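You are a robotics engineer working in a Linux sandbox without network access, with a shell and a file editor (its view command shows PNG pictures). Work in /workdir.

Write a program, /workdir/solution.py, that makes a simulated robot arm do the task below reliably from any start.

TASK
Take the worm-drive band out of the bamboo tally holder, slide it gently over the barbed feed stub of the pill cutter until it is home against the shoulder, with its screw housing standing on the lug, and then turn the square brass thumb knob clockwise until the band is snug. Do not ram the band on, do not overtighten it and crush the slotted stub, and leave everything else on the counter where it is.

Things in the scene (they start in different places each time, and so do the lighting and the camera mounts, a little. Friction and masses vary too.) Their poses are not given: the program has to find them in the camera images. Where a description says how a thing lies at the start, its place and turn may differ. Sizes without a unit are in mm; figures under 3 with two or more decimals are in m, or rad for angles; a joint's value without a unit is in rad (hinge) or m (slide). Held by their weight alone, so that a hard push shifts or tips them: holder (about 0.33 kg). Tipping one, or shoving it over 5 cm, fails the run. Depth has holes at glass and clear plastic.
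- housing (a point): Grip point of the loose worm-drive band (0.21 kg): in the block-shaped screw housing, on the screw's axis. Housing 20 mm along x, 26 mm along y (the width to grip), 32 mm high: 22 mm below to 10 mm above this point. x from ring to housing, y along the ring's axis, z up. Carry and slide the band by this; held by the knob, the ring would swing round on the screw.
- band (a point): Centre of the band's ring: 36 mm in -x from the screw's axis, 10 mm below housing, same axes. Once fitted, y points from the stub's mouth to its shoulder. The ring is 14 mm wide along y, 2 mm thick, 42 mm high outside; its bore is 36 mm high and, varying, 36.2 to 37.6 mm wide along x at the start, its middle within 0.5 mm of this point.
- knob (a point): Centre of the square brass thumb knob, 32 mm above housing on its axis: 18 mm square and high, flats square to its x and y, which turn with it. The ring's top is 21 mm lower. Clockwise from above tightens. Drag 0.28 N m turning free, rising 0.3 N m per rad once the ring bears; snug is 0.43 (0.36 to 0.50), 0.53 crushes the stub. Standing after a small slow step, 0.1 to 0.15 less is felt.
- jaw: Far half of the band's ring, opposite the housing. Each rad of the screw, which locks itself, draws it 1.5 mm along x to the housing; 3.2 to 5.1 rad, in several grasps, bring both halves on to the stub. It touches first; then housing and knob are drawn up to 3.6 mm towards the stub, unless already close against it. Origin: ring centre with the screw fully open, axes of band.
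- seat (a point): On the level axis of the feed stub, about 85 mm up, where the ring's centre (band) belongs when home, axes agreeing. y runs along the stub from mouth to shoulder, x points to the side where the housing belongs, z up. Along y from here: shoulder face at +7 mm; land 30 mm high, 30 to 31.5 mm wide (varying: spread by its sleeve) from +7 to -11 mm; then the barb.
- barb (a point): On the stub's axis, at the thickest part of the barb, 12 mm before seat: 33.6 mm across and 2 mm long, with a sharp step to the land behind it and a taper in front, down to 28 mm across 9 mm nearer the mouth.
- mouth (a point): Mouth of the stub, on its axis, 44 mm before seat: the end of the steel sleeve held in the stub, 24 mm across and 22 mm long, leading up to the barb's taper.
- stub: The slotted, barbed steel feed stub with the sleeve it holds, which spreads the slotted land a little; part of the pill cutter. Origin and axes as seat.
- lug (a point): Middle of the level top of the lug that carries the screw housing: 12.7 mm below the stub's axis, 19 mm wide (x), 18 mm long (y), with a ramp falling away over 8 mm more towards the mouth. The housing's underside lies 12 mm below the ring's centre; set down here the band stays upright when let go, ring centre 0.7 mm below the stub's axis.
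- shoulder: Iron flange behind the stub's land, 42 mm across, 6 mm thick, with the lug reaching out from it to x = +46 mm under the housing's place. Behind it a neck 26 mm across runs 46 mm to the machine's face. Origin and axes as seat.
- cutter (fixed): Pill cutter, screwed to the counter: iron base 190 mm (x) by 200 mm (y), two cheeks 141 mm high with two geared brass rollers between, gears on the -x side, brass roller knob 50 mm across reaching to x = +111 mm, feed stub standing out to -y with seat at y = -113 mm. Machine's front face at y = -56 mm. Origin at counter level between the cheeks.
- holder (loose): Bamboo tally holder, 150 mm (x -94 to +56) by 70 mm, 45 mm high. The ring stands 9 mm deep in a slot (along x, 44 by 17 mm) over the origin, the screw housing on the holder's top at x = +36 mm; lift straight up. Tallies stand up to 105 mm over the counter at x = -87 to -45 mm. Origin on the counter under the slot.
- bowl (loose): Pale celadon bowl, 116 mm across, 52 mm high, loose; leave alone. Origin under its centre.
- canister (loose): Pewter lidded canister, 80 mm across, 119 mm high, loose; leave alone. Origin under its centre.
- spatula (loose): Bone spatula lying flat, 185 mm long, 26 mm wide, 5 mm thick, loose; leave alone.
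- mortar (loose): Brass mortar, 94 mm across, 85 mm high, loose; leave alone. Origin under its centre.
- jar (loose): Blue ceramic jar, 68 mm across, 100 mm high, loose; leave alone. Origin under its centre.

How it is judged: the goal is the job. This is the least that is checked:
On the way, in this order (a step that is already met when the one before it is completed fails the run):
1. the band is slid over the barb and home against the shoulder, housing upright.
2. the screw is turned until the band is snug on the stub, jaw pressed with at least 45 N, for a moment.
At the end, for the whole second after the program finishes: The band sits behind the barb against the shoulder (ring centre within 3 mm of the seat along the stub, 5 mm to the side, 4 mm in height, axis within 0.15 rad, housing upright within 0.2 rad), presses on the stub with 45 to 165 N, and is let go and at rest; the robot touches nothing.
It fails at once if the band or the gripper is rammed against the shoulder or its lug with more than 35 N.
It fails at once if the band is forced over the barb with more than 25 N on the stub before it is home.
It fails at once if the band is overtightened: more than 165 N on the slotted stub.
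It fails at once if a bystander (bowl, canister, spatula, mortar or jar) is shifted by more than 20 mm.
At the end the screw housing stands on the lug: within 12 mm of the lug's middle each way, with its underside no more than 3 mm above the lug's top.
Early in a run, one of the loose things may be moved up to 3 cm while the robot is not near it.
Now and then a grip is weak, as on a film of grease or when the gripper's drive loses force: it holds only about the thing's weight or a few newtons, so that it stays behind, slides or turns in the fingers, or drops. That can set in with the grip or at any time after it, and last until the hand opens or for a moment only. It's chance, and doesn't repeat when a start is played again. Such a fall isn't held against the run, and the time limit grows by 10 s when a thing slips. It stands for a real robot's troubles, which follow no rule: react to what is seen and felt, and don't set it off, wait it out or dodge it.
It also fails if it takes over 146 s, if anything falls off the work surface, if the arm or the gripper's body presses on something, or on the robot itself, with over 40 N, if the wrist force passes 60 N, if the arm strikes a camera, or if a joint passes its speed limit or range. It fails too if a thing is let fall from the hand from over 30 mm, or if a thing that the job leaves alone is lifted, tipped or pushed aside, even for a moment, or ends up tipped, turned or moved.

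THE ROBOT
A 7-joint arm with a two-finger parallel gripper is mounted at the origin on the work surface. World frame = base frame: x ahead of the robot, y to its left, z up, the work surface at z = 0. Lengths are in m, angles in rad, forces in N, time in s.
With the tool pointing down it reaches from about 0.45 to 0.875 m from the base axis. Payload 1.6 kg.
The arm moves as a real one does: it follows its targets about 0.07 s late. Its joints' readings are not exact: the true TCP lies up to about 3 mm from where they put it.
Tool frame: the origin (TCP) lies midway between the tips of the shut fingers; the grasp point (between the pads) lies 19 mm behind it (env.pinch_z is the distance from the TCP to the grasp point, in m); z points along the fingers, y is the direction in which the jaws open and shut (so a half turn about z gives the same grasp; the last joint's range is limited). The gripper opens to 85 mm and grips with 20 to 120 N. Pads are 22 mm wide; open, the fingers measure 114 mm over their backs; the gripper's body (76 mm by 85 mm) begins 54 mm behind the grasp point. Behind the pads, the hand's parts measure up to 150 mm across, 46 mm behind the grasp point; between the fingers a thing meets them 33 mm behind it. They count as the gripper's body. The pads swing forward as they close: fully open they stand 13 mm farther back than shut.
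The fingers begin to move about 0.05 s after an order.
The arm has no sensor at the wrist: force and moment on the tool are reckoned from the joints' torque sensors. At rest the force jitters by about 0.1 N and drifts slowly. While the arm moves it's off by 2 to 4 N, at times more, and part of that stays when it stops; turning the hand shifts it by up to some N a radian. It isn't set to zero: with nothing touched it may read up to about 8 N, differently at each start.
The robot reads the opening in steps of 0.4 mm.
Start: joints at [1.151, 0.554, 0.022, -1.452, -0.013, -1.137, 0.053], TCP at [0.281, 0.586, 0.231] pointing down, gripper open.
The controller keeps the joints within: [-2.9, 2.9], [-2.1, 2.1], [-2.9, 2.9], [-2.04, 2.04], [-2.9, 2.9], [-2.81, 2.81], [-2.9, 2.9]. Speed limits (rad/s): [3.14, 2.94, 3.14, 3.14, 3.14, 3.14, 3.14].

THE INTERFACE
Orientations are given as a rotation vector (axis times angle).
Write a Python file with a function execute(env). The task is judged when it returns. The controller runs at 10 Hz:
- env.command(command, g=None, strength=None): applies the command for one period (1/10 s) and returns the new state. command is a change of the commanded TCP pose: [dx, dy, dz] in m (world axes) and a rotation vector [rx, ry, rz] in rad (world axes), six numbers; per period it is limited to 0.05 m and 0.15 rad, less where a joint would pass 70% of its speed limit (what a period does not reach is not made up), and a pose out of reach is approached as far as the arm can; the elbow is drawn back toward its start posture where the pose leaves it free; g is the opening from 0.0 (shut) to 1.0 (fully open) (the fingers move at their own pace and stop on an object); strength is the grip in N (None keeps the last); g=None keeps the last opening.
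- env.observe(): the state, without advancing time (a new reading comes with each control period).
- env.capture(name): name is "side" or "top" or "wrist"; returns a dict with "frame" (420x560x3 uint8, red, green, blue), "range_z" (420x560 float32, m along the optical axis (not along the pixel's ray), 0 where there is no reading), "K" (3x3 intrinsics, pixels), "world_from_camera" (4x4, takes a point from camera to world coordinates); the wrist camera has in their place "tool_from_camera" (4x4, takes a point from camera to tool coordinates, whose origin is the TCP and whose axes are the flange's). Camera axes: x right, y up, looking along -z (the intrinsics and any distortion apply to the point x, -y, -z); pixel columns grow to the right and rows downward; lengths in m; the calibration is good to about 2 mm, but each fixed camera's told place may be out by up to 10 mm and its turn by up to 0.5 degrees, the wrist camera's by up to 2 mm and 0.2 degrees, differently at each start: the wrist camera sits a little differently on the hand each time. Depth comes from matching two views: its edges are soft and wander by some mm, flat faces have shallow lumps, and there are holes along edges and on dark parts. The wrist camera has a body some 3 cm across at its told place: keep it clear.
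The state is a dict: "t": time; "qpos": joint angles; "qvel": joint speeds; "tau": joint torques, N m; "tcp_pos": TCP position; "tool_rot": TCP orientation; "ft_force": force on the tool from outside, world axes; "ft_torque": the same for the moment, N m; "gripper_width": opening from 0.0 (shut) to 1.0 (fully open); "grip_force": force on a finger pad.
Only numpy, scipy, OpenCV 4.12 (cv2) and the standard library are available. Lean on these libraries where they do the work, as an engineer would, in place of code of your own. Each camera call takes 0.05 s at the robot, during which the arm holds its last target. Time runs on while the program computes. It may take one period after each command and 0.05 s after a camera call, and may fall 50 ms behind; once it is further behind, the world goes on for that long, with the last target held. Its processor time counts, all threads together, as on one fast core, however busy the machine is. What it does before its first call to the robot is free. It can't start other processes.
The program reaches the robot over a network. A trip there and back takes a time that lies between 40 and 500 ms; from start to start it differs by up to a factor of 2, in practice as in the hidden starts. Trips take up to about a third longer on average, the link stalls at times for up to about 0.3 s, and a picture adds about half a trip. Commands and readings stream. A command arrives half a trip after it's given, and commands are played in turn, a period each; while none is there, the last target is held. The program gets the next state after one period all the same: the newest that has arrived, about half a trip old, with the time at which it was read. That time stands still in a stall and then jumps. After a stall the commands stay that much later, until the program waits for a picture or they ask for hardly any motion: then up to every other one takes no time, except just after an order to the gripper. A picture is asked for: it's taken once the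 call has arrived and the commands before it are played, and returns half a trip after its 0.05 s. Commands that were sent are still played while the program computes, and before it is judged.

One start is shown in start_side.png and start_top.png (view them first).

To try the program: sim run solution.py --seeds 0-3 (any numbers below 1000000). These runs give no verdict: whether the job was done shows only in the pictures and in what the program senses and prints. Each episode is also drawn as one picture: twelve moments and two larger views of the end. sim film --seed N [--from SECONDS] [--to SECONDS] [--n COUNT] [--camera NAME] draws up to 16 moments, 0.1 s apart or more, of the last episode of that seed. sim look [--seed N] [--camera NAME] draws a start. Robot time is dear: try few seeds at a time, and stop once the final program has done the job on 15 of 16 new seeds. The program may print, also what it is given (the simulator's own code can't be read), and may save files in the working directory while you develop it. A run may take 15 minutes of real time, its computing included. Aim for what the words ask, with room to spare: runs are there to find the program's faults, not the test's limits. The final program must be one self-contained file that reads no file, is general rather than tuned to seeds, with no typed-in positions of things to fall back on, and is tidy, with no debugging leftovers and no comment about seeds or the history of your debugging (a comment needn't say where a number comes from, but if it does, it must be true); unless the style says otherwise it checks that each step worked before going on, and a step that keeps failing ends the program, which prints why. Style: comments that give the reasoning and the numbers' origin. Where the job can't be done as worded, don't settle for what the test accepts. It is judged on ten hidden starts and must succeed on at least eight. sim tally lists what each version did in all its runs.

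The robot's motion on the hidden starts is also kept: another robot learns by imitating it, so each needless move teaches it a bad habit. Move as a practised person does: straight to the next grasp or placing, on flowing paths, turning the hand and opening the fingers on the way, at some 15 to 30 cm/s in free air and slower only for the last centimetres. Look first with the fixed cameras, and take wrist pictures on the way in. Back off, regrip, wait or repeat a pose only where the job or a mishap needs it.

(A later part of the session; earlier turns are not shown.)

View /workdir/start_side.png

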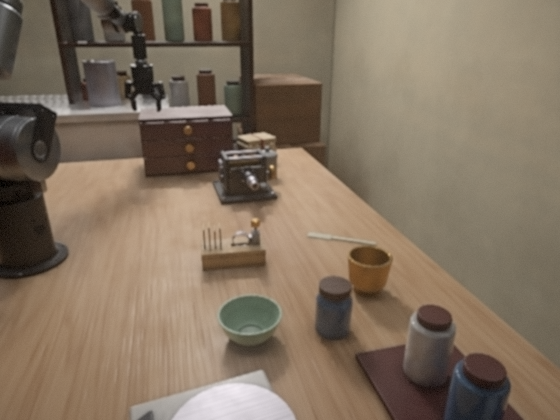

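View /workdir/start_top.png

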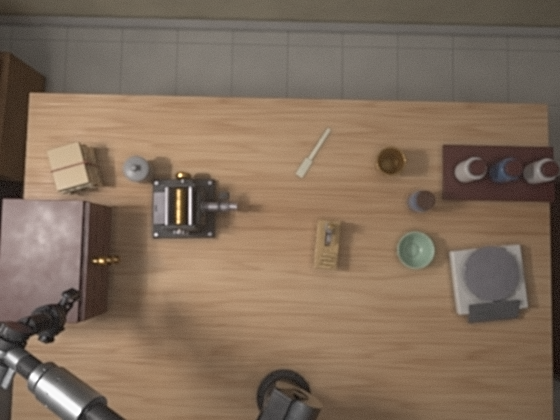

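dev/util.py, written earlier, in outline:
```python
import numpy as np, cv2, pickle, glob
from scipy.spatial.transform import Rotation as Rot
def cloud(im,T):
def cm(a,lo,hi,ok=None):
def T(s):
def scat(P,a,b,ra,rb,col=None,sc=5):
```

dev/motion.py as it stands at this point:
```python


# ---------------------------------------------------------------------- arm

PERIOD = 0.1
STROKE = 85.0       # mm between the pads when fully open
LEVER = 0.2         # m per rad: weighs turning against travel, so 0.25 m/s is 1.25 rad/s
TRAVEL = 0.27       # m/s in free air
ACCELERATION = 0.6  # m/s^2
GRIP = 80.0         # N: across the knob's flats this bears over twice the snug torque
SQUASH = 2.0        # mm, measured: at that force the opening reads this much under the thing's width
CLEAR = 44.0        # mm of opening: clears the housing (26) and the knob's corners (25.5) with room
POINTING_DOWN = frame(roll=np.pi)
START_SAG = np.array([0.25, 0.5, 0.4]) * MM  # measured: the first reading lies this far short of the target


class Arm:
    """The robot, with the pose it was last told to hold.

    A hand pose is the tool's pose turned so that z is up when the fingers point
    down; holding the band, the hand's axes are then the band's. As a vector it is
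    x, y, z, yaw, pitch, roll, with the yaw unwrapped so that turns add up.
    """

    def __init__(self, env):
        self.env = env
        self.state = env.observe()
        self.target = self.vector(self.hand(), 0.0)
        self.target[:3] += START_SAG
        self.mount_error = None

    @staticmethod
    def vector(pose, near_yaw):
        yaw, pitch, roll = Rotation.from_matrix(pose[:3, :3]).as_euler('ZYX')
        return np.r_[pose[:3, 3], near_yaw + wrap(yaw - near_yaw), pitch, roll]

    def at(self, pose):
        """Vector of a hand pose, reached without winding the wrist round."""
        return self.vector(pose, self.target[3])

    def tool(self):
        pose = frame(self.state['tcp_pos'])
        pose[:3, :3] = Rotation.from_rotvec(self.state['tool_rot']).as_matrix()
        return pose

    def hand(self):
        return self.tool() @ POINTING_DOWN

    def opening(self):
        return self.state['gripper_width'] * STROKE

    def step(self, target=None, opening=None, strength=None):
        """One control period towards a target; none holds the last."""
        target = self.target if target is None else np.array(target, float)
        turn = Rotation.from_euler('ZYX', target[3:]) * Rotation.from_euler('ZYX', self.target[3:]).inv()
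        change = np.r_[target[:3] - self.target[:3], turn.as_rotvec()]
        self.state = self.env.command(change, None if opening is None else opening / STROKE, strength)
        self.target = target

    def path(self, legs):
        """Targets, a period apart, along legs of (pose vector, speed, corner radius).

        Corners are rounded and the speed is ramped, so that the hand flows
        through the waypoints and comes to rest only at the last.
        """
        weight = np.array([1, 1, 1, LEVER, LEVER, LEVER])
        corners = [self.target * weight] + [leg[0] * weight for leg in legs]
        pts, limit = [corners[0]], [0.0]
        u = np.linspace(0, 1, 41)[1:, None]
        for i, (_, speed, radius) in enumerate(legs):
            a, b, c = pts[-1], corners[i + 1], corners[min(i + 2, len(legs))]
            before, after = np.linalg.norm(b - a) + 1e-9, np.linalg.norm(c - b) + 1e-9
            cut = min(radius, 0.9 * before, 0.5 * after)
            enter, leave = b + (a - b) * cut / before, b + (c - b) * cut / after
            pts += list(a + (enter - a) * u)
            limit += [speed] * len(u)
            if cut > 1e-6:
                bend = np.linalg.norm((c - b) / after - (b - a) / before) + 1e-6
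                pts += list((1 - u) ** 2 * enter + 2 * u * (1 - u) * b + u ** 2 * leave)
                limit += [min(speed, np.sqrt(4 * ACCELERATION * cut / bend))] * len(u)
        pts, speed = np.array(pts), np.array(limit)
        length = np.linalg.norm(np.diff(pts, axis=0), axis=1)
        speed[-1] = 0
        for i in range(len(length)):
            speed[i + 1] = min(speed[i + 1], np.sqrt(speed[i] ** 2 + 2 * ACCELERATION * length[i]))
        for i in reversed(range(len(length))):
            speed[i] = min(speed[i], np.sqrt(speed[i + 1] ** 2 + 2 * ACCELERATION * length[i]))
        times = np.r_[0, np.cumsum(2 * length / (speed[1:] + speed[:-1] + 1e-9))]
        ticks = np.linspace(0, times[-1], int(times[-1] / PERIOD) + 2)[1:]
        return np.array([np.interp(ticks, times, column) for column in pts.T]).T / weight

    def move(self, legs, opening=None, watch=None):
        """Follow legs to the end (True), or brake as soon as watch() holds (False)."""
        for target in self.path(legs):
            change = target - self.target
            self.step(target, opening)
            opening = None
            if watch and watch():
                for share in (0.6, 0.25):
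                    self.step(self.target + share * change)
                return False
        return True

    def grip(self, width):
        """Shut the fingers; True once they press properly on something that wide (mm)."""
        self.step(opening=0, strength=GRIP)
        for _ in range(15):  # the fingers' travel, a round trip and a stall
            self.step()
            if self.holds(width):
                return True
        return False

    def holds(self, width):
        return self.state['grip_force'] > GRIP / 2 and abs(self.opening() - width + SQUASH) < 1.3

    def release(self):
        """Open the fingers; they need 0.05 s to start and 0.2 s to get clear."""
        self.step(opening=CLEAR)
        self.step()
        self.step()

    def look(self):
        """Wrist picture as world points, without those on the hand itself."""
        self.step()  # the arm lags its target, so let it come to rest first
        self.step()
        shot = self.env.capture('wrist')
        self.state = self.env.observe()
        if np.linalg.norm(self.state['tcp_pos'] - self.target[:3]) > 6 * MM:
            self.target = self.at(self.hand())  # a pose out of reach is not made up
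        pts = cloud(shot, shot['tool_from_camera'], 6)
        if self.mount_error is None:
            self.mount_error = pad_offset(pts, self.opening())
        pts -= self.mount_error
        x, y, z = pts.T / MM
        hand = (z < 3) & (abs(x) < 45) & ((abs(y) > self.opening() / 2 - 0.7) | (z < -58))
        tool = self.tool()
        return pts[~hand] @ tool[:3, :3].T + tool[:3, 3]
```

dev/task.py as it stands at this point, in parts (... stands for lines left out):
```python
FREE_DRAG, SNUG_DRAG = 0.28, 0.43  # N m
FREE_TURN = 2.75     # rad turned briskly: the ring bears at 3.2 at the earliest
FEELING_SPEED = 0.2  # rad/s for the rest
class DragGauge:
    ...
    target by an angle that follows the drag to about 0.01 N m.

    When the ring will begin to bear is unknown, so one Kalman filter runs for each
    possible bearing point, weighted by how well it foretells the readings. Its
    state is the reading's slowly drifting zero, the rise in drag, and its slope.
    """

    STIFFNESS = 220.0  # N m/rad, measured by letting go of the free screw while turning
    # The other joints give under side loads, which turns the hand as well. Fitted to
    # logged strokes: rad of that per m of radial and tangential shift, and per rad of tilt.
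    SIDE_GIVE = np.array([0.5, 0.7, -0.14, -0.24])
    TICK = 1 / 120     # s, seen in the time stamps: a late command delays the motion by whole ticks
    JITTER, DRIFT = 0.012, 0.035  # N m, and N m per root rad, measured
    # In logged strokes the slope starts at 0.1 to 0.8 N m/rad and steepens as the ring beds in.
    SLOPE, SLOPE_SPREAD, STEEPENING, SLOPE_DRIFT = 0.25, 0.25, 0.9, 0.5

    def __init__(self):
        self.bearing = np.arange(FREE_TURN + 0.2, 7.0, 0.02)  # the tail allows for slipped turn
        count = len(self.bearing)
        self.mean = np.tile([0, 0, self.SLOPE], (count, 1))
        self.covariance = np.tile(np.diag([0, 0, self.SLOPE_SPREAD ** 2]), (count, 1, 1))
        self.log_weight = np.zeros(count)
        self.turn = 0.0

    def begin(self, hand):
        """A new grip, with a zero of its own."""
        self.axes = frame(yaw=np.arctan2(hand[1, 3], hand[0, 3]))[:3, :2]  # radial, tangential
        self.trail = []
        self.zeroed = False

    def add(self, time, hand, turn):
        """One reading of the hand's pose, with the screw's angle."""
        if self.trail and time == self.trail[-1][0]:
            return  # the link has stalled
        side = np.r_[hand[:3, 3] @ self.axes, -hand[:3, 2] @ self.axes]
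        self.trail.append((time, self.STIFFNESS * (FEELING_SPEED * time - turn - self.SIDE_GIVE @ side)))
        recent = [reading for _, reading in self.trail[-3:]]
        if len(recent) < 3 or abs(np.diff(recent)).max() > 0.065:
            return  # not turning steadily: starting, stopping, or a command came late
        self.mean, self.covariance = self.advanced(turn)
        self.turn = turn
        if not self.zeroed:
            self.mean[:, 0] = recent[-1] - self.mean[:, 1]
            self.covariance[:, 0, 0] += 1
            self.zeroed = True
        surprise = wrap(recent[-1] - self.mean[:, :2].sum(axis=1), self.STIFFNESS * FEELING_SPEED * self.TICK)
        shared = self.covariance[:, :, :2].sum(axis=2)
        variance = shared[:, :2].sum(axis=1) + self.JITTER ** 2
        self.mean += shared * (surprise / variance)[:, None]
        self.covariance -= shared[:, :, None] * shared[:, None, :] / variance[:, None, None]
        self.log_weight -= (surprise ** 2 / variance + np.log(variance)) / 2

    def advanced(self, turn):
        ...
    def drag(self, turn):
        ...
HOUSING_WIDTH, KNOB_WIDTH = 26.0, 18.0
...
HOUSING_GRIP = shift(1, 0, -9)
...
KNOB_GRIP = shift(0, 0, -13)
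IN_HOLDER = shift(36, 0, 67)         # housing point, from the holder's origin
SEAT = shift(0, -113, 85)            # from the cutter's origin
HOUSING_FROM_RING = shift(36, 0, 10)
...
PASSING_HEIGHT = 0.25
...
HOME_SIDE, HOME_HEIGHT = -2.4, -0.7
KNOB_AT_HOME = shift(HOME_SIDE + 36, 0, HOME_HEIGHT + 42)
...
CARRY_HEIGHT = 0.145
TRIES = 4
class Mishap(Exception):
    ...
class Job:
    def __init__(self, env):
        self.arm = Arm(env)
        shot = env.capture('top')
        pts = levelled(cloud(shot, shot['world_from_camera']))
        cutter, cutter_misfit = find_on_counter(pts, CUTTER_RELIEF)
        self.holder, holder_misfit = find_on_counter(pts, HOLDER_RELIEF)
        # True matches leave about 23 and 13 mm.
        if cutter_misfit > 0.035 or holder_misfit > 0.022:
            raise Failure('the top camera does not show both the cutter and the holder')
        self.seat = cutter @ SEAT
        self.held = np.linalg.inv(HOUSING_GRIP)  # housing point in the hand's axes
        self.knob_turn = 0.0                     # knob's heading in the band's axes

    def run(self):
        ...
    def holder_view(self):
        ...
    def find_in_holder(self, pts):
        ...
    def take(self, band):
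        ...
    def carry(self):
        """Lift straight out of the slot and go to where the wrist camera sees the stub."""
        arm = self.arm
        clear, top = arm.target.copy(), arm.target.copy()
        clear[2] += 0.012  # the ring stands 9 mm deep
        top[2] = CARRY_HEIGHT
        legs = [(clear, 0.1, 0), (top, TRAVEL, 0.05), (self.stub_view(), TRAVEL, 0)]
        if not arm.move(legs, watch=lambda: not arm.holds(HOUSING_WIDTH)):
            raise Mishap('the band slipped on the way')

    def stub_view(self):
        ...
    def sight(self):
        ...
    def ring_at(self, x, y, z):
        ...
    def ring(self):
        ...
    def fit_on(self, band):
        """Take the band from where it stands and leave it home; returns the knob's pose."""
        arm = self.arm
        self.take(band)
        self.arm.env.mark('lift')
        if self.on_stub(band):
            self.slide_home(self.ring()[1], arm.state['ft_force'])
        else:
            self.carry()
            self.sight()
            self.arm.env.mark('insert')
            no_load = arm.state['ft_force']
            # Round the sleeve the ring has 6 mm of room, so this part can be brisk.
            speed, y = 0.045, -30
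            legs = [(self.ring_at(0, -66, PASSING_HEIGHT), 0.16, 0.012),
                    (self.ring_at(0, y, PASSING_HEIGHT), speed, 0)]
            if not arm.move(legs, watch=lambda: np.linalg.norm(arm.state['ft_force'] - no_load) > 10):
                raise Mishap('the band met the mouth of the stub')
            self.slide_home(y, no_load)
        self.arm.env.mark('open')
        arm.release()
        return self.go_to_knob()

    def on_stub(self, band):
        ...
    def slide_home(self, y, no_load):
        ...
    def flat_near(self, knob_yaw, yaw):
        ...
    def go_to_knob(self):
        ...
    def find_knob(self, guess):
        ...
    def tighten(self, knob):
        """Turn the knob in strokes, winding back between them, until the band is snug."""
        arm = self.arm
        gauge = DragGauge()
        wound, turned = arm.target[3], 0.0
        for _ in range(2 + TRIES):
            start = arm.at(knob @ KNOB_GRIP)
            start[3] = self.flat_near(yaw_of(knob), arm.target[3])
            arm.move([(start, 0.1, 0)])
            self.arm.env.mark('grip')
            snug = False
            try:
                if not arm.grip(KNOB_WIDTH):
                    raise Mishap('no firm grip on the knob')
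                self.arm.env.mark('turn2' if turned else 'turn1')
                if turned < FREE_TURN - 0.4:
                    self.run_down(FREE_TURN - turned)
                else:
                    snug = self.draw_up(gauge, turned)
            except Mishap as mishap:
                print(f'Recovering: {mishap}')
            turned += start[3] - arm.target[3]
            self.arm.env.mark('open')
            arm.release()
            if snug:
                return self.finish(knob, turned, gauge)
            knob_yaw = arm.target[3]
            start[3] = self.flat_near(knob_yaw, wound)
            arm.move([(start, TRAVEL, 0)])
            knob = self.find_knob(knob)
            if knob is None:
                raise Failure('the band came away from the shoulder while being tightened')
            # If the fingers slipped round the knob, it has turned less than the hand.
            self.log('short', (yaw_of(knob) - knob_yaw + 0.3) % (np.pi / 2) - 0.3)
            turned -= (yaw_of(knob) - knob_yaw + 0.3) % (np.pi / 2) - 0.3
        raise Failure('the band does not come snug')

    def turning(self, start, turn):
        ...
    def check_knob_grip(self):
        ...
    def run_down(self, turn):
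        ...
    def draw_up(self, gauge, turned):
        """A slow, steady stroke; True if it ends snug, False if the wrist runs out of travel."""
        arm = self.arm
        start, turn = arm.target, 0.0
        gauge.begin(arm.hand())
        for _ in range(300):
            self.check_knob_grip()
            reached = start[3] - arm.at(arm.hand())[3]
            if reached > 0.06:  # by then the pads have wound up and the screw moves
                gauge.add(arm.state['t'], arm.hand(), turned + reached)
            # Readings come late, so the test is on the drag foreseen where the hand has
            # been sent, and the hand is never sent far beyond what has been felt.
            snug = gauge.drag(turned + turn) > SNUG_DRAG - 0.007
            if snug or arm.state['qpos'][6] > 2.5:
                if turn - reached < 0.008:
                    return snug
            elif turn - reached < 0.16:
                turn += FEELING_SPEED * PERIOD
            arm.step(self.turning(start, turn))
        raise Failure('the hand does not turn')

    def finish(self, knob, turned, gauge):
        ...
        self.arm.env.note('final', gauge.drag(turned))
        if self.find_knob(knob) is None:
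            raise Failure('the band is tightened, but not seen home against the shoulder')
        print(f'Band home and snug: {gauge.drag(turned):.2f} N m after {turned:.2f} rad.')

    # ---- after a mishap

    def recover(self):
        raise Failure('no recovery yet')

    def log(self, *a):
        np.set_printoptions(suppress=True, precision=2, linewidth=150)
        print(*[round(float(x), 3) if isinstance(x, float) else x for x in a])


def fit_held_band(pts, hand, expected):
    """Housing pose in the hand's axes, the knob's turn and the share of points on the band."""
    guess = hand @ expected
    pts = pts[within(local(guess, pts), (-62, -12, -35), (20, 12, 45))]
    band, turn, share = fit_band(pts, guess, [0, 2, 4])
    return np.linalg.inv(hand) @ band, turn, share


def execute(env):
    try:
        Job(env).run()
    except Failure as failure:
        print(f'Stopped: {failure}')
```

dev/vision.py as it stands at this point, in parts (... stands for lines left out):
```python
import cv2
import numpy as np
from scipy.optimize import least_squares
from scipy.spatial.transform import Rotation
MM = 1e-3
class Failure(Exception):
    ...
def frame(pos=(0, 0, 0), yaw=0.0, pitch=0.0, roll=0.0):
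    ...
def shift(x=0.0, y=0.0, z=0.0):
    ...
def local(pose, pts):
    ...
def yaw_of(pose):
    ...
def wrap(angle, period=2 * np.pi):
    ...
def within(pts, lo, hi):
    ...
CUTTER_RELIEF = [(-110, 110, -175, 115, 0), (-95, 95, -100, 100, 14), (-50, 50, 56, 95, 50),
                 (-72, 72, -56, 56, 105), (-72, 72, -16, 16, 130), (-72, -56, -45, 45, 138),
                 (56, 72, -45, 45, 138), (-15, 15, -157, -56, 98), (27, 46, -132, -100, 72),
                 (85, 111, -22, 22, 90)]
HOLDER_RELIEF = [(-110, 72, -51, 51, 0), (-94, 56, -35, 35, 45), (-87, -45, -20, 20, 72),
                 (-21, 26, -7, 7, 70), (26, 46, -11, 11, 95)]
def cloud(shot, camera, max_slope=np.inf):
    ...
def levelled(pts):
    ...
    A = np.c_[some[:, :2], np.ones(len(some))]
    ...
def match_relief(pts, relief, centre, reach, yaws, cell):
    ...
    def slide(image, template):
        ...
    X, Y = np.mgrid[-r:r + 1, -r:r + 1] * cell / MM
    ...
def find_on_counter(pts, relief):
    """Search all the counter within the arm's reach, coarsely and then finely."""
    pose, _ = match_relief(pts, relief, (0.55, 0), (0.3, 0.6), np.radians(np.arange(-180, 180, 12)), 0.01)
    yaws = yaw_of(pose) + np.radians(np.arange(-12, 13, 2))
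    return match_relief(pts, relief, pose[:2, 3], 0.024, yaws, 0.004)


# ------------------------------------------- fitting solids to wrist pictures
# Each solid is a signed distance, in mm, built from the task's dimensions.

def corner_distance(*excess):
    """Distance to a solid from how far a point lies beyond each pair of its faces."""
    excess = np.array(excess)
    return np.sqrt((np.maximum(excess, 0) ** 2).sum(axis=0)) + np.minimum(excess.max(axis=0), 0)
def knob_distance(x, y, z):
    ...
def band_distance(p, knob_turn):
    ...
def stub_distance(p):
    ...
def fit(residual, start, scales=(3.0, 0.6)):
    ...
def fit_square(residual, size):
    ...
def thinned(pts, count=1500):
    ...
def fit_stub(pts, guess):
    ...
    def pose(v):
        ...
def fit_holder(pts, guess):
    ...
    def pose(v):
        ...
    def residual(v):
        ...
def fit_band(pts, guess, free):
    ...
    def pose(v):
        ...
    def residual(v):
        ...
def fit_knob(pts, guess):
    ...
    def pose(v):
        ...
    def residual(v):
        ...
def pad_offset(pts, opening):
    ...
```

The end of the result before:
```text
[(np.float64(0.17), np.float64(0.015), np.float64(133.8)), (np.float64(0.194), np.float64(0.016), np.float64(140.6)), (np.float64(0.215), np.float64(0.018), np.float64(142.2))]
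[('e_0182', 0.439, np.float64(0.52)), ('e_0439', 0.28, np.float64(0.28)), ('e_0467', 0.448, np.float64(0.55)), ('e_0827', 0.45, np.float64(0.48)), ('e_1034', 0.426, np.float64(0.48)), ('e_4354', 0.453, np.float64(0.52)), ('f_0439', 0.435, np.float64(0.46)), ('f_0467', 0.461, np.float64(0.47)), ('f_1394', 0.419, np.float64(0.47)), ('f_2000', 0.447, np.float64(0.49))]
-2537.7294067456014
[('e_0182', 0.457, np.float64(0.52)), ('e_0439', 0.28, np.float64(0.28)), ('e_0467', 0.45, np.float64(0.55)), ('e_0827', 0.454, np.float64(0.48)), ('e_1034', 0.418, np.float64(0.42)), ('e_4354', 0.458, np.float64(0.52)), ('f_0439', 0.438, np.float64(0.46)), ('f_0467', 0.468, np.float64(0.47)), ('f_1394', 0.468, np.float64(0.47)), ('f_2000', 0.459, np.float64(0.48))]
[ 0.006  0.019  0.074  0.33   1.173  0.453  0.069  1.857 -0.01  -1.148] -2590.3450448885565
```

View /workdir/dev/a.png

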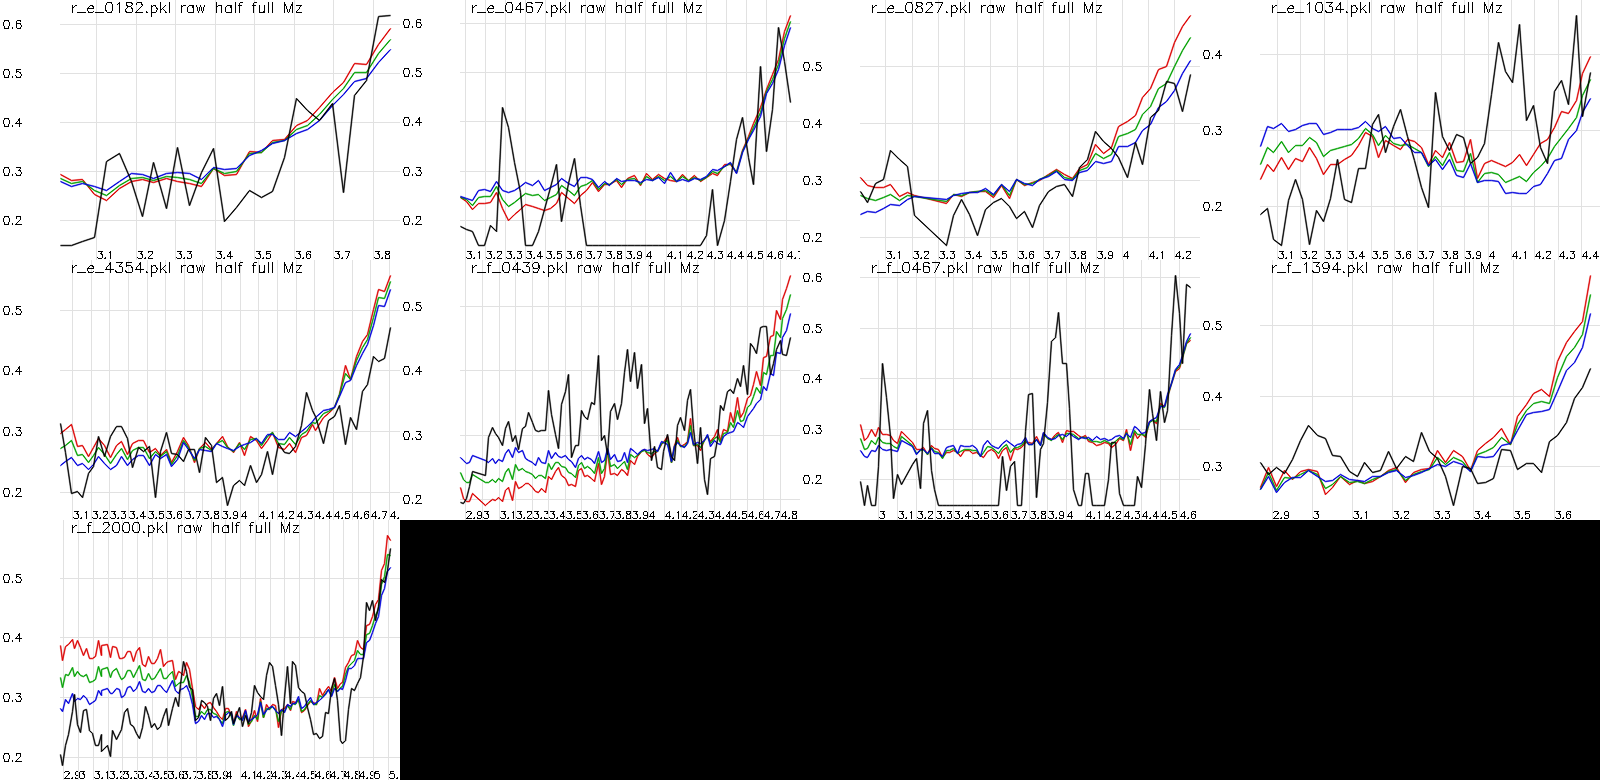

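```bash
cd /workdir/dev; python3 - <<'E'
s=open('motion.py').read()
s=s.replace('''        self.target = self.vector(self.hand(), 0.0)
        self.target[:3] += START_SAG
''','''        # The arm starts told to point straight down, and hangs a little off that.
        self.target = np.r_[self.state['tcp_pos'] + START_SAG, yaw_of(self.hand()), 0, 0]
''').replace("[0.25, 0.5, 0.4]","[0.3, 0.55, 0.45]")
open('motion.py','w').write(s)
s=open('task.py').read()
a=s.index("    STIFFNESS =");b=s.index("    def __init__(self):")
s=s[:a]+'''    # N m/rad. Letting go of the free screw while turning gave about 250, and
    # comparing many strokes with the moment reading gave 215.
    STIFFNESS = 230.0
    # The other joints give under a side load, which turns the hand as well: rad per m
    # of sideways shift and per rad of sideways tilt, fitted to logged strokes.
    SHIFT_GIVE, TILT_GIVE = 1.85, -1.15
    TICK = 1 / 120  # s, seen in the time stamps: a late command delays the motion by whole ticks
    JITTER, DRIFT = 0.008, 0.025  # N m, and N m per root rad, from the same strokes
    # There the slope began at 0.1 to 0.8 N m/rad and steepened to 0.8 as the ring bedded in.
    SLOPE, SLOPE_SPREAD, STEEPENING, SLOPE_DRIFT = 0.15, 0.3, 1.8, 0.45

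'''+s[b:]
s=s.replace("self.axes = frame(yaw=np.arctan2(hand[1, 3], hand[0, 3]))[:3, :2]  # radial, tangential","self.sideways = frame(yaw=np.arctan2(hand[1, 3], hand[0, 3]))[:3, 1]  # across the arm")
s=s.replace("side = np.r_[hand[:3, 3] @ self.axes, -hand[:3, 2] @ self.axes]","give = (self.SHIFT_GIVE * hand[:3, 3] - self.TILT_GIVE * hand[:3, 2]) @ self.sideways").replace("turn - self.SIDE_GIVE @ side)","turn - give)")
s=s.replace("if reached > 0.06:  # by then the pads have wound up and the screw moves","if reached > 0.09:  # by then the pads have wound up and the arm has settled").replace("SNUG_DRAG - 0.007","SNUG_DRAG - 0.015")
a=s.index("    def recover(self)");b=s.index("    def log(")
s=s[:a]+'''    def recover(self):
        """Get the band out of the fingers, standing somewhere, and return where it is."""
        arm = self.arm
        for _ in range(5):  # let the readings catch up
            arm.step()
        y = self.ring()[1]
        at_stub = np.linalg.norm(self.ring()[[0, 2]]) < 45 and -60 < y < 10
        if self.lifted and 10 < arm.opening() < CLEAR - 10 and not (at_stub and y > -24):
            if at_stub:
                arm.move([(self.ring_at(0, -68, PASSING_HEIGHT), 0.04, 0)])
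            self.put_back()
            at_stub = False
        arm.release()
        self.lifted = False
        view = arm.at(self.seat @ shift(25, -20, 65) if at_stub else self.holder_view())
        up = arm.target.copy()
        up[2] = max(up[2], view[2])
        arm.move([(up, 0.15, 0.01), (view, TRAVEL, 0)])
        pts = arm.look()
        band = self.find_on_stub(pts) if at_stub else self.find_in_holder(pts)
        if band is None:
            raise Failure('the band is lost')
        return band

    def find_on_stub(self, pts):
        pts = pts[stub_distance(local(self.seat, pts)) > 1.5]
        pts = pts[within(local(self.seat, pts), (-25, -50, -12), (55, 16, 56))]
        fits = [fit_band(pts, self.seat @ shift(35, y, 9), range(6)) for y in (-4, -18)]
        band, self.knob_turn, share = max(fits, key=lambda found: found[2])
        self.log('on stub', local(self.seat, band[:3, 3]), share)
        return band if share > 0.7 and self.on_stub(band) else None

    def put_back(self):
        """Stand a badly held band in the holder again, where it can be gripped afresh."""
        arm = self.arm
        up, over = arm.target.copy(), arm.at(self.holder @ shift(36, 0, 0))
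        up[2] = over[2] = CARRY_HEIGHT
        arm.move([(up, TRAVEL, 0.03), (over, TRAVEL, 0)])
        held, _, share = fit_held_band(arm.look(), arm.hand(), self.held)
        self.log('put back', held[:3, 3] * 1e3, np.degrees(Arm.vector(held, 0)[3:]), share)
        if share < 0.6:
            return
        stand = self.holder @ IN_HOLDER
        # Tilting further would bring the camera down among the other things.
        tilt = Arm.vector(stand @ np.linalg.inv(held), arm.target[3])
        hand = frame((0, 0, 0), tilt[3], *np.clip(tilt[4:], -0.5, 0.5))
        hand[:3, 3] = stand[:3, 3] - hand[:3, :3] @ held[:3, 3]
        no_load = arm.state['ft_force']
        arm.move([(arm.at(shift(z=25) @ hand), 0.12, 0.005), (arm.at(shift(z=0.5) @ hand), 0.015, 0)],
                 watch=lambda: arm.state['ft_force'][2] - no_load[2] > 7)

'''+s[b:]
s=s.replace("        self.knob_turn = 0.0 ","        self.lifted = False                      # whether the band hangs in the fingers\n        self.knob_turn = 0.0 ").replace("        clear[2] += 0.012","        self.lifted = True\n        clear[2] += 0.012").replace("""        self.arm.env.mark('open')
        arm.release()
        return self.go_to_knob()""","""        self.arm.env.mark('open')
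        arm.release()
        self.lifted = False
        return self.go_to_knob()""")
open('task.py','w').write(s)
E
cat vision.py motion.py task.py wrap.py | sed 's/TAG/g/' > run.py; cd ..; sim run dev/run.py --seeds 10-21 | grep -v drawn | cut -c1-130
```

```text
seed 10: ran (50.61 s, 0.63 s of it while the program computed)
  peaks (forces smoothed over 0.04 s; joint_speed as a share of its limit): {'wrist_N': 13.05, 'joint_speed': 0.36}
  printed:
    holder [-0.22 -0.92 -0.24] 0.944 [-1.16 -2.32  0.  ]
    Recovering: the band slipped on the way
    put back [-0.4   0.    4.87] [ 0.   -4.11 -0.  ] 0.987
    holder [-0.37 -0.38 -0.21] 0.948 [-1.16 -2.32  0.  ]
    held [-0.47  0.   11.17] [ 0.   -0.03  0.  ] 0.986
    seat [  1.06 -14.54  -1.7 ] -0.583 0.897
    home [-1.37  0.   -0.3 ] 3 [ 1.61 -4.15  5.68] [0.   0.   1.07]
    knob [-0.33  0.2  -0.97] 0.981
    knob [ 0.12 -0.77  0.08] 0.98
    short 0.029
    knob [-0.36 -0.06  0.32] 0.974
    Band home and snug: 0.43 N m after 4.06 rad.
    /workdir/dev/data/r_g_1541.pkl [('lift', 7.6), ('lift', 18.7), ('insert', 21.7), ('barb', 23.0), ('open', 27.9), ('grip', 30.7
seed 11: ran (33.66 s, 0.44 s of it while the program computed)
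  peaks (forces smoothed over 0.04 s; joint_speed as a share of its limit): {'wrist_N': 14.2, 'joint_speed': 0.36}
  printed:
    holder [ 0.53 -1.68 -0.44] 0.958 [-1.68 -0.32  0.  ]
    held [-0.62  0.    9.65] [ 0.    0.19 -0.  ] 0.983
    seat [ 8.13 -3.46 -0.58] -2.105 0.901
    home [-2.27 -0.75 -0.61] 1.507 [ 1.18 -3.72 -1.17] [0. 0. 0.]
    knob [-1.25 -0.05 -1.16] 0.982
    knob [-0.95  0.16 -0.58] 0.984
    short 0.021
    knob [-1.06  0.24 -0.41] 0.975
    Band home and snug: 0.42 N m after 3.81 rad.
    /workdir/dev/data/r_g_2078.pkl [('lift', 7.0), ('insert', 9.3), ('barb', 10.7), ('open', 13.9), ('grip', 16.5), ('turn1', 17.1
seed 12: ran (36.03 s, 0.37 s of it while the program computed)
  peaks (forces smoothed over 0.04 s; joint_speed as a share of its limit): {'wrist_N': 13.53, 'joint_speed': 0.36}
  printed:
    holder [ 0.18 -0.62 -0.42] 0.956 [ 0.86 -0.89  0.  ]
    held [-0.67  0.    9.2 ] [0.   0.46 0.  ] 0.976
    seat [ -4.37 -16.55   1.04] -1.515 0.902
    home [-1.38 -1.08 -0.44] 1.422 [-0.4  -3.5   9.63] [0.  0.  0.5]
    knob [-0.17  0.   -0.56] 0.979
    knob [-0.13 -0.76  0.11] 0.979
    short 0.008
    knob [-0.05 -0.81  0.44] 0.979
    Band home and snug: 0.45 N m after 4.36 rad.
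    /workdir/dev/data/r_g_2697.pkl [('lift', 6.4), ('insert', 8.7), ('barb', 10.0), ('open', 13.4), ('grip', 16.1), ('turn1', 16.8
seed 13: ran (38.08 s, 0.44 s of it while the program computed)
  peaks (forces smoothed over 0.04 s; joint_speed as a share of its limit): {'wrist_N': 13.7, 'joint_speed': 0.36}
  printed:
    holder [ 0.7  -0.63 -0.55] 0.957 [0.43 0.35 0.  ]
    held [-1.15  0.    9.27] [ 0.   -0.17  0.  ] 0.971
    seat [-17.41 -18.81   0.76] -1.198 0.89
    home [-2.06  0.4  -0.32] 2.654 [ 1.02 -3.87  6.56] [0.   0.   0.25]
    knob [-0.16  1.05 -0.48] 0.98
    knob [-0.32 -0.08  0.03] 0.981
    short 0.041
    knob [-0.08  0.17  0.74] 0.97
    Band home and snug: 0.42 N m after 4.09 rad.
    /workdir/dev/data/r_g_1969.pkl [('lift', 6.8), ('insert', 9.3), ('barb', 10.5), ('open', 15.0), ('grip', 18.1), ('turn1', 18.9
seed 14: ran (39.85 s, 0.47 s of it while the program computed)
  peaks (forces smoothed over 0.04 s; joint_speed as a share of its limit): {'wrist_N': 13.68, 'joint_speed': 0.36}
  printed:
    holder [-0.92 -1.3  -0.57] 0.955 [-0.26 -0.19  0.  ]
    held [-0.38 -0.    9.16] [ 0.   -0.14  0.  ] 0.975
    seat [ -0.98 -13.52   1.29] -2.216 0.899
    home [-2.43  0.34 -0.66] 1.869 [ 1.64 -3.01 -1.37] [0. 0. 0.]
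    knob [ 0.18  0.91 -1.43] 0.982
    knob [-0.    0.03 -0.73] 0.979
    short 0.049
    knob [-0.81  0.54 -0.27] 0.977
    Band home and snug: 0.43 N m after 4.58 rad.
    /workdir/dev/data/r_g_1816.pkl [('lift', 6.6), ('insert', 9.2), ('barb', 10.5), ('open', 14.7), ('grip', 17.8), ('turn1', 18.4
seed 15: ran (35.29 s, 0.48 s of it while the program computed)
  peaks (forces smoothed over 0.04 s; joint_speed as a share of its limit): {'wrist_N': 10.66, 'joint_speed': 0.35}
  printed:
    holder [ 1.16 -3.28 -0.69] 0.955 [ 0.72 -2.39  0.  ]
    held [-0.48  0.    9.1 ] [0.   0.21 0.  ] 0.98
    seat [  0.22 -17.97   1.7 ] -1.422 0.908
    home [-1.69 -1.25 -0.8 ] 0.616 [ 0.38 -3.54  2.22] [0. 0. 0.]
    knob [ 0.45 -0.22 -0.28] 0.981
    knob [ 0.55 -1.96 -0.07] 0.982
    short 0.039
    knob [-0.38 -0.27  0.09] 0.966
    Band home and snug: 0.42 N m after 4.09 rad.
    /workdir/dev/data/r_g_0314.pkl [('lift', 6.5), ('insert', 9.2), ('barb', 10.5), ('open', 13.7), ('grip', 16.4), ('turn1', 17.0
seed 16: ran (38.6 s, 0.45 s of it while the program computed)
  peaks (forces smoothed over 0.04 s; joint_speed as a share of its limit): {'wrist_N': 9.89, 'joint_speed': 0.37}
  printed:
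    holder [ 0.67 -1.3  -0.51] 0.948 [-0.84 -1.09  0.  ]
    held [-0.38 -0.    9.45] [ 0.  0. -0.] 0.976
    seat [4.85 0.35 0.43] -0.946 0.883
    home [-1.36  0.73  0.05] 2.38 [ 2.28 -4.17  9.42] [0.   0.   1.12]
    knob [ 0.32  0.23 -0.3 ] 0.977
    knob [ 0.58 -0.78  0.45] 0.982
    short 0.01
    knob [-0.26  0.15  0.83] 0.968
    Band home and snug: 0.44 N m after 4.08 rad.
    /workdir/dev/data/r_g_2077.pkl [('lift', 7.2), ('insert', 10.3), ('barb', 11.6), ('open', 15.7), ('grip', 19.4), ('turn1', 20.
seed 17: ran (42.8 s, 0.43 s of it while the program computed)
  peaks (forces smoothed over 0.04 s; joint_speed as a share of its limit): {'wrist_N': 13.9, 'joint_speed': 0.37}
  printed:
    holder [ 1.03 -0.67 -0.45] 0.956 [ 1.47 -1.3   0.  ]
    held [-0.97  0.    9.38] [0.   0.19 0.  ] 0.974
    seat [ 11.03 -19.1    1.74] -0.489 0.903
    home [-2.6   1.17 -0.73] 3 [ 0.55 -3.34  0.05] [0. 0. 0.]
    knob [-0.08  1.83 -1.7 ] 0.977
    knob [ 0.35  1.26 -0.81] 0.978
    short 0.06
    knob [-0.59  0.63 -0.39] 0.973
    Band home and snug: 0.43 N m after 4.59 rad.
    /workdir/dev/data/r_g_2727.pkl [('lift', 7.5), ('insert', 10.4), ('barb', 11.8), ('open', 16.6), ('grip', 20.1), ('turn1', 20.
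seed 18: ran (15.53 s, 0.55 s of it while the program computed)
  peaks (forces smoothed over 0.04 s; joint_speed as a share of its limit): {'wrist_N': 16.09, 'joint_speed': 0.27}
  printed:
    holder [ 0.74  2.65 -0.57] 0.964 [-0.75 -0.5   0.  ]
    held [-0.94  0.    9.19] [0.   0.02 0.  ] 0.978
    seat [ -2.28 -14.75   1.12] -0.595 0.903
    Recovering: the band snags on the stub
    on stub [12.75  5.79  8.89] 0.538
    Stopped: the band is lost
    /workdir/dev/data/r_g_1420.pkl [('lift', 6.7), ('insert', 8.8), ('barb', 10.1)]
seed 19: ran (36.44 s, 0.51 s of it while the program computed)
  peaks (forces smoothed over 0.04 s; joint_speed as a share of its limit): {'wrist_N': 12.94, 'joint_speed': 0.37}
  printed:
    holder [ 0.18  0.65 -0.38] 0.947 [-0.3  -1.87  0.  ]
    held [-0.74  0.    9.61] [0.  0.1 0. ] 0.979
    seat [-13.71 -18.39   0.12] -3.07 0.884
    home [-2.02 -0.37 -0.78] 1.745 [ 0.86 -4.36  4.26] [0.   0.   0.18]
    knob [-0.08  0.4  -0.9 ] 0.98
    knob [-0.15  0.02  0.44] 0.979
    short -0.014
    knob [-0.67 -0.54 -0.08] 0.969
    Band home and snug: 0.44 N m after 4.18 rad.
    /workdir/dev/data/r_g_1759.pkl [('lift', 7.1), ('insert', 9.9), ('barb', 11.2), ('open', 14.8), ('grip', 17.5), ('turn1', 18.1
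seed 20: ran (45.63 s, 0.67 s of it while the program computed)
  peaks (forces smoothed over 0.04 s; joint_speed as a share of its limit): {'wrist_N': 13.61, 'joint_speed': 0.37}
  printed:
    holder [-0.32 -3.07 -0.39] 0.941 [ 0.28 -0.7   0.  ]
    Recovering: the band slipped on the way
    put back [-1.1   0.    7.09] [ 0.   -2.18  0.  ] 0.976
    holder [-0.01 -1.52 -0.37] 0.954 [ 0.28 -0.7   0.  ]
    held [-0.26  0.   10.54] [ 0.    0.09 -0.  ] 0.99
    seat [-0.5   7.89  0.93] -1.918 0.887
    home [-1.69 -1.35 -0.35] 0.84 [ 1.11 -4.19  0.09] [0. 0. 0.]
    knob [ 0.02 -0.77 -1.47] 0.98
    knob [ 0.   -1.65 -0.25] 0.982
    short 0.051
    knob [-0.63 -1.4  -0.3 ] 0.971
    Band home and snug: 0.43 N m after 4.08 rad.
    /workdir/dev/data/r_g_2892.pkl [('lift', 7.3), ('lift', 15.8), ('insert', 18.3), ('barb', 19.6), ('open', 23.2), ('grip', 25.9
seed 21: ran (6.52 s, 0.28 s of it while the program computed)
  peaks (forces smoothed over 0.04 s; joint_speed as a share of its limit): {'wrist_N': 0.84, 'joint_speed': 0.3}
  printed:
    holder [ 2.94 -1.3   6.91] 0.211 [ 1.06 -0.68  0.  ]
    Stopped: the wrist camera does not find the band in the holder
    /workdir/dev/data/r_g_2859.pkl []
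12 run
```

```bash
cd /workdir/dev; cat > pl14.py <<'E'
from util import *
import sys,vision as V
cols=[]
for a in sys.argv[1:]:
    f,t0,t1=a.split(',');d=pickle.load(open(f,'rb'));L=d['log'];G=lambda k:np.array([x[0][k] for x in L]);t=G('t');m=(t>float(t0))&(t<float(t1));seat=d['notes'].get('seat',np.eye(4));S=seat[:3,:3]
    p=V.local(seat,G('tcp_pos'))[m]
    cols.append(plot([(f+' w',t[m],G('gripper_width')[m]*85),('grip',t[m],G('grip_force')[m]),('F',t[m],(G('ft_force')[m]-G('ft_force')[m][0])@S),('M',t[m],(G('ft_torque')[m]-G('ft_torque')[m][0])@S),('x',t[m],p[:,0]),('y',t[m],p[:,1]),('z',t[m],p[:,2])],W=1590//len(sys.argv[1:]),H=160))
cv2.imwrite('a.png',np.hstack(cols))
E
python3 pl14.py data/r_g_1541.pkl,6,19 data/r_g_2892.pkl,6,16 data/r_g_1420.pkl,8.5,14; cat > shots.py <<'E'
from util import *
import sys
ims=[s[1]['frame'][...,::-1] for f in sys.argv[1:] for s in pickle.load(open(f,'rb'))['shots']]
ims+=[ims[0]*0]*(-len(ims)%3);cv2.imwrite('b.png',np.vstack([np.hstack(ims[i:i+3]) for i in range(0,len(ims),3)]))
E
python3 shots.py data/r_g_1420.pkl data/r_g_2859.pkl
```

View /workdir/dev/a.png

View /workdir/dev/b.png

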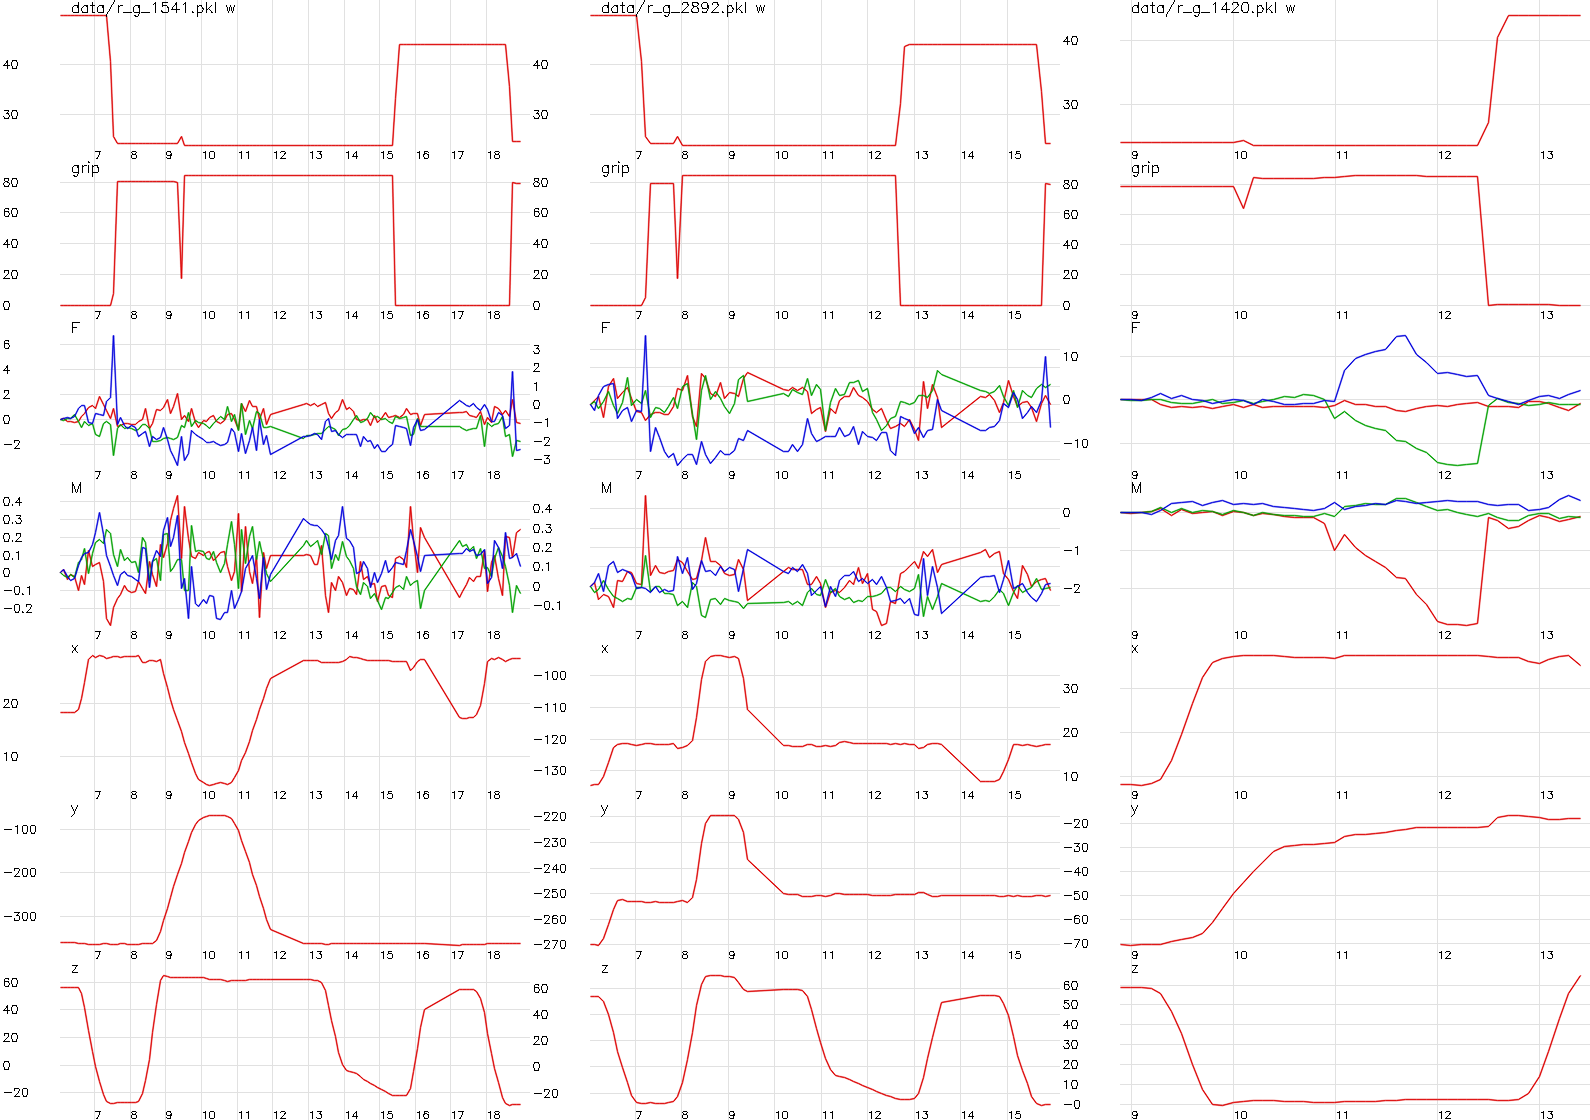

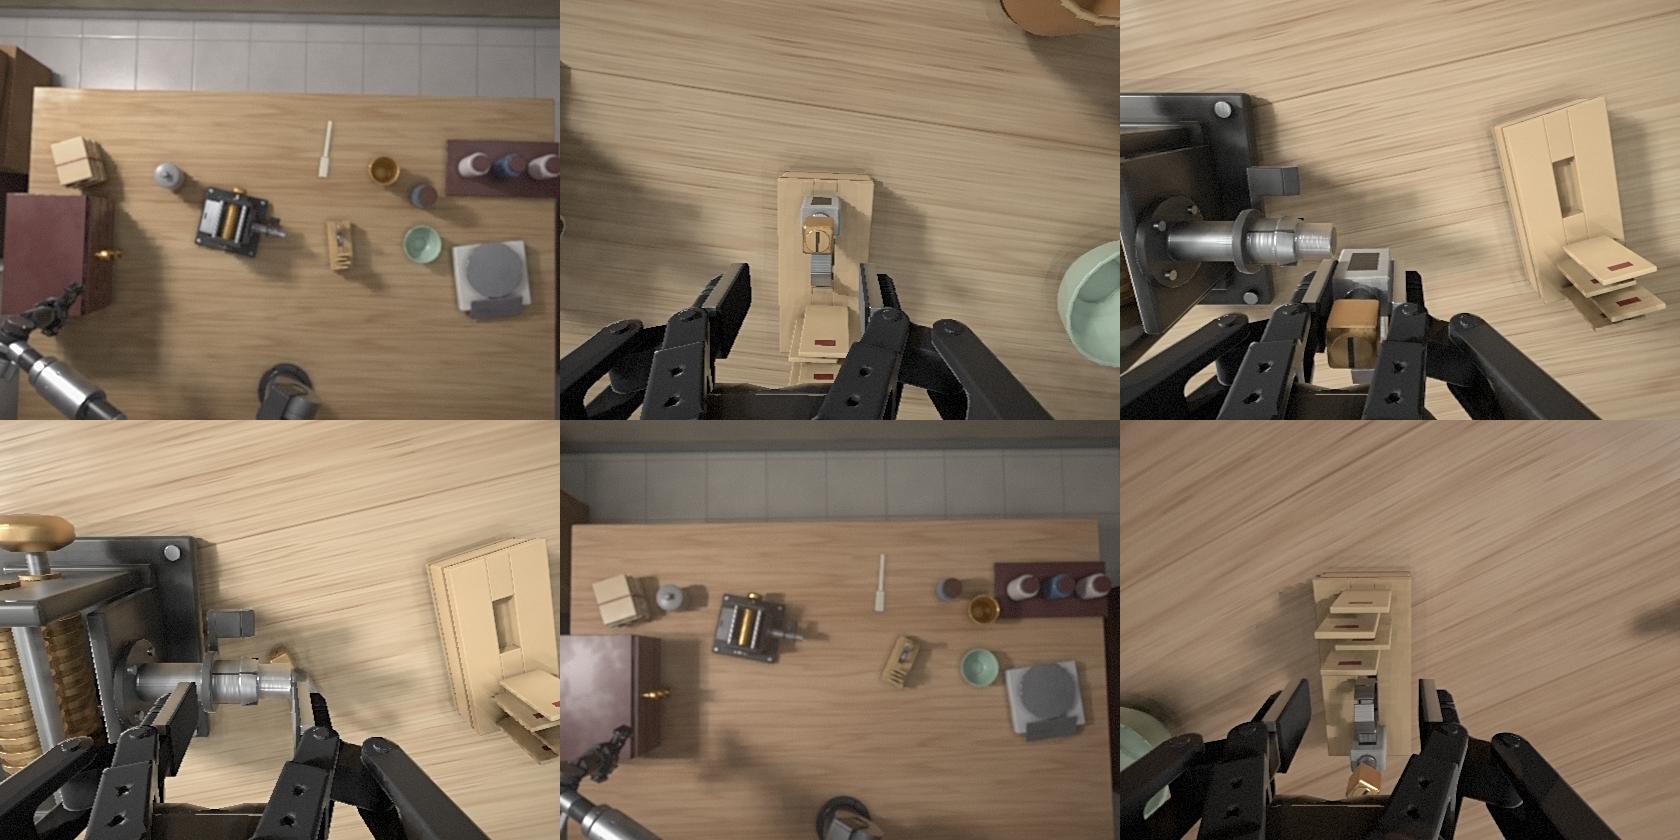

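```bash
cd /workdir/dev; python3 - <<'E'
s=open('vision.py').read()
s=s.replace('''# ------------------------------------------- fitting''','''def band_end_forward(holder, shot):
    """The holder's pose or its half turn, whichever has the steel ring where it belongs.

    From the top camera's distance the tallies' heights are much like the band's,
    but bamboo is yellow and steel is grey.
    """
    ring = np.mgrid[-12:25:4, -4:5:4, 72:73].reshape(3, -1).T * MM

    def greyness(pose):
        x, y, z = local(shot['world_from_camera'], ring @ pose[:3, :3].T + pose[:3, 3]).T
        u, v, _ = np.round(shot['K'] @ np.array([x / -z, y / z, z / z])).astype(int)
        red, _, blue = shot['frame'][v, u].mean(axis=0)
        return blue / red

    # The holder's middle is at x = -19 mm.
    return max(holder, holder @ frame((-38 * MM, 0, 0), np.pi), key=greyness)


# ------------------------------------------- fitting''')
open('vision.py','w').write(s)
E
cat > v9.py <<'E'
from util import *
src=open('vision.py').read().replace("        return blue / red","        GG.append(round(float(blue/red),2));return blue / red");GG=[];exec(src)
seen=set()
for f in sorted(glob.glob('data/r_*'),reverse=True):
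    if f[-8:] in seen: continue
    seen.add(f[-8:]);d=pickle.load(open(f,'rb'))
    if not d['shots']:continue
    im=d['shots'][0][1];P=levelled(cloud(im,im['world_from_camera']));c,ce=find_on_counter(P,CUTTER_RELIEF);h,he=find_on_counter(P,HOLDER_RELIEF);GG.clear();h2=band_end_forward(h,im)
    print(f,c[:2,3].round(2),round(np.degrees(yaw_of(c))),round(ce*1e3),'|',h2[:2,3].round(2),round(np.degrees(yaw_of(h2))),round(he*1e3),GG)
E
python3 v9.py
```

```text
data/r_k_0827.pkl [0.64 0.13] -6 23 | [ 0.54 -0.09] 10 13 [0.81, 0.6]
data/r_k_0467.pkl [0.64 0.28] -2 23 | [ 0.57 -0.1 ] 12 12 [0.81, 0.6]
data/r_g_2892.pkl [0.6  0.07] 2 22 | [ 0.44 -0.31] 2 15 [0.81, 0.61]
data/r_g_2859.pkl [0.62 0.29] -12 24 | [ 0.52 -0.19] -26 15 [0.6, 0.77]
data/r_g_2727.pkl [0.55 0.19] -4 24 | [ 0.38 -0.23] -34 13 [0.81, 0.61]
data/r_g_2697.pkl [0.56 0.26] -8 22 | [ 0.52 -0.13] -2 12 [0.86, 0.58]
data/r_g_2078.pkl [0.53 0.08] -12 23 | [ 0.35 -0.25] -30 13 [0.78, 0.62]
data/r_g_2077.pkl [0.45 0.28] -4 23 | [ 0.58 -0.24] -2 14 [0.82, 0.57]
data/r_g_1969.pkl [0.56 0.24] -6 24 | [ 0.52 -0.13] 14 12 [0.84, 0.59]
data/r_g_1816.pkl [0.54 0.22] 12 23 | [ 0.44 -0.13] 24 13 [0.8, 0.57]
data/r_g_1759.pkl [0.68 0.23] -10 23 | [ 0.61 -0.3 ] 6 15 [0.84, 0.6]
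data/r_g_1541.pkl [0.59 0.18] -10 23 | [ 0.5 -0.3] 4 15 [0.82, 0.61]
data/r_g_1420.pkl [0.53 0.18] -12 24 | [ 0.49 -0.15] 8 12 [0.78, 0.59]
data/r_g_0314.pkl [0.47 0.3 ] -12 24 | [ 0.39 -0.19] 2 14 [0.78, 0.58]
data/r_f_2000.pkl [0.64 0.24] -14 23 | [ 0.51 -0.12] 2 11 [0.8, 0.59]
data/r_f_1394.pkl [0.6  0.24] 2 24 | [ 0.51 -0.11] 2 11 [0.78, 0.61]
data/r_f_0439.pkl [0.54 0.17] 8 23 | [ 0.48 -0.21] -12 13 [0.85, 0.6]
data/r_e_4354.pkl [0.54 0.31] -12 23 | [ 0.45 -0.2 ] -2 12 [0.8, 0.61]
data/r_e_1034.pkl [0.66 0.05] 8 24 | [ 0.61 -0.31] -18 15 [0.83, 0.59]
data/r_e_0182.pkl [0.6  0.22] -6 23 | [ 0.39 -0.31] 14 15 [0.78, 0.57]
data/r_d_0164.pkl [0.61 0.16] -10 22 | [ 0.51 -0.28] 2 13 [0.86, 0.6]
```

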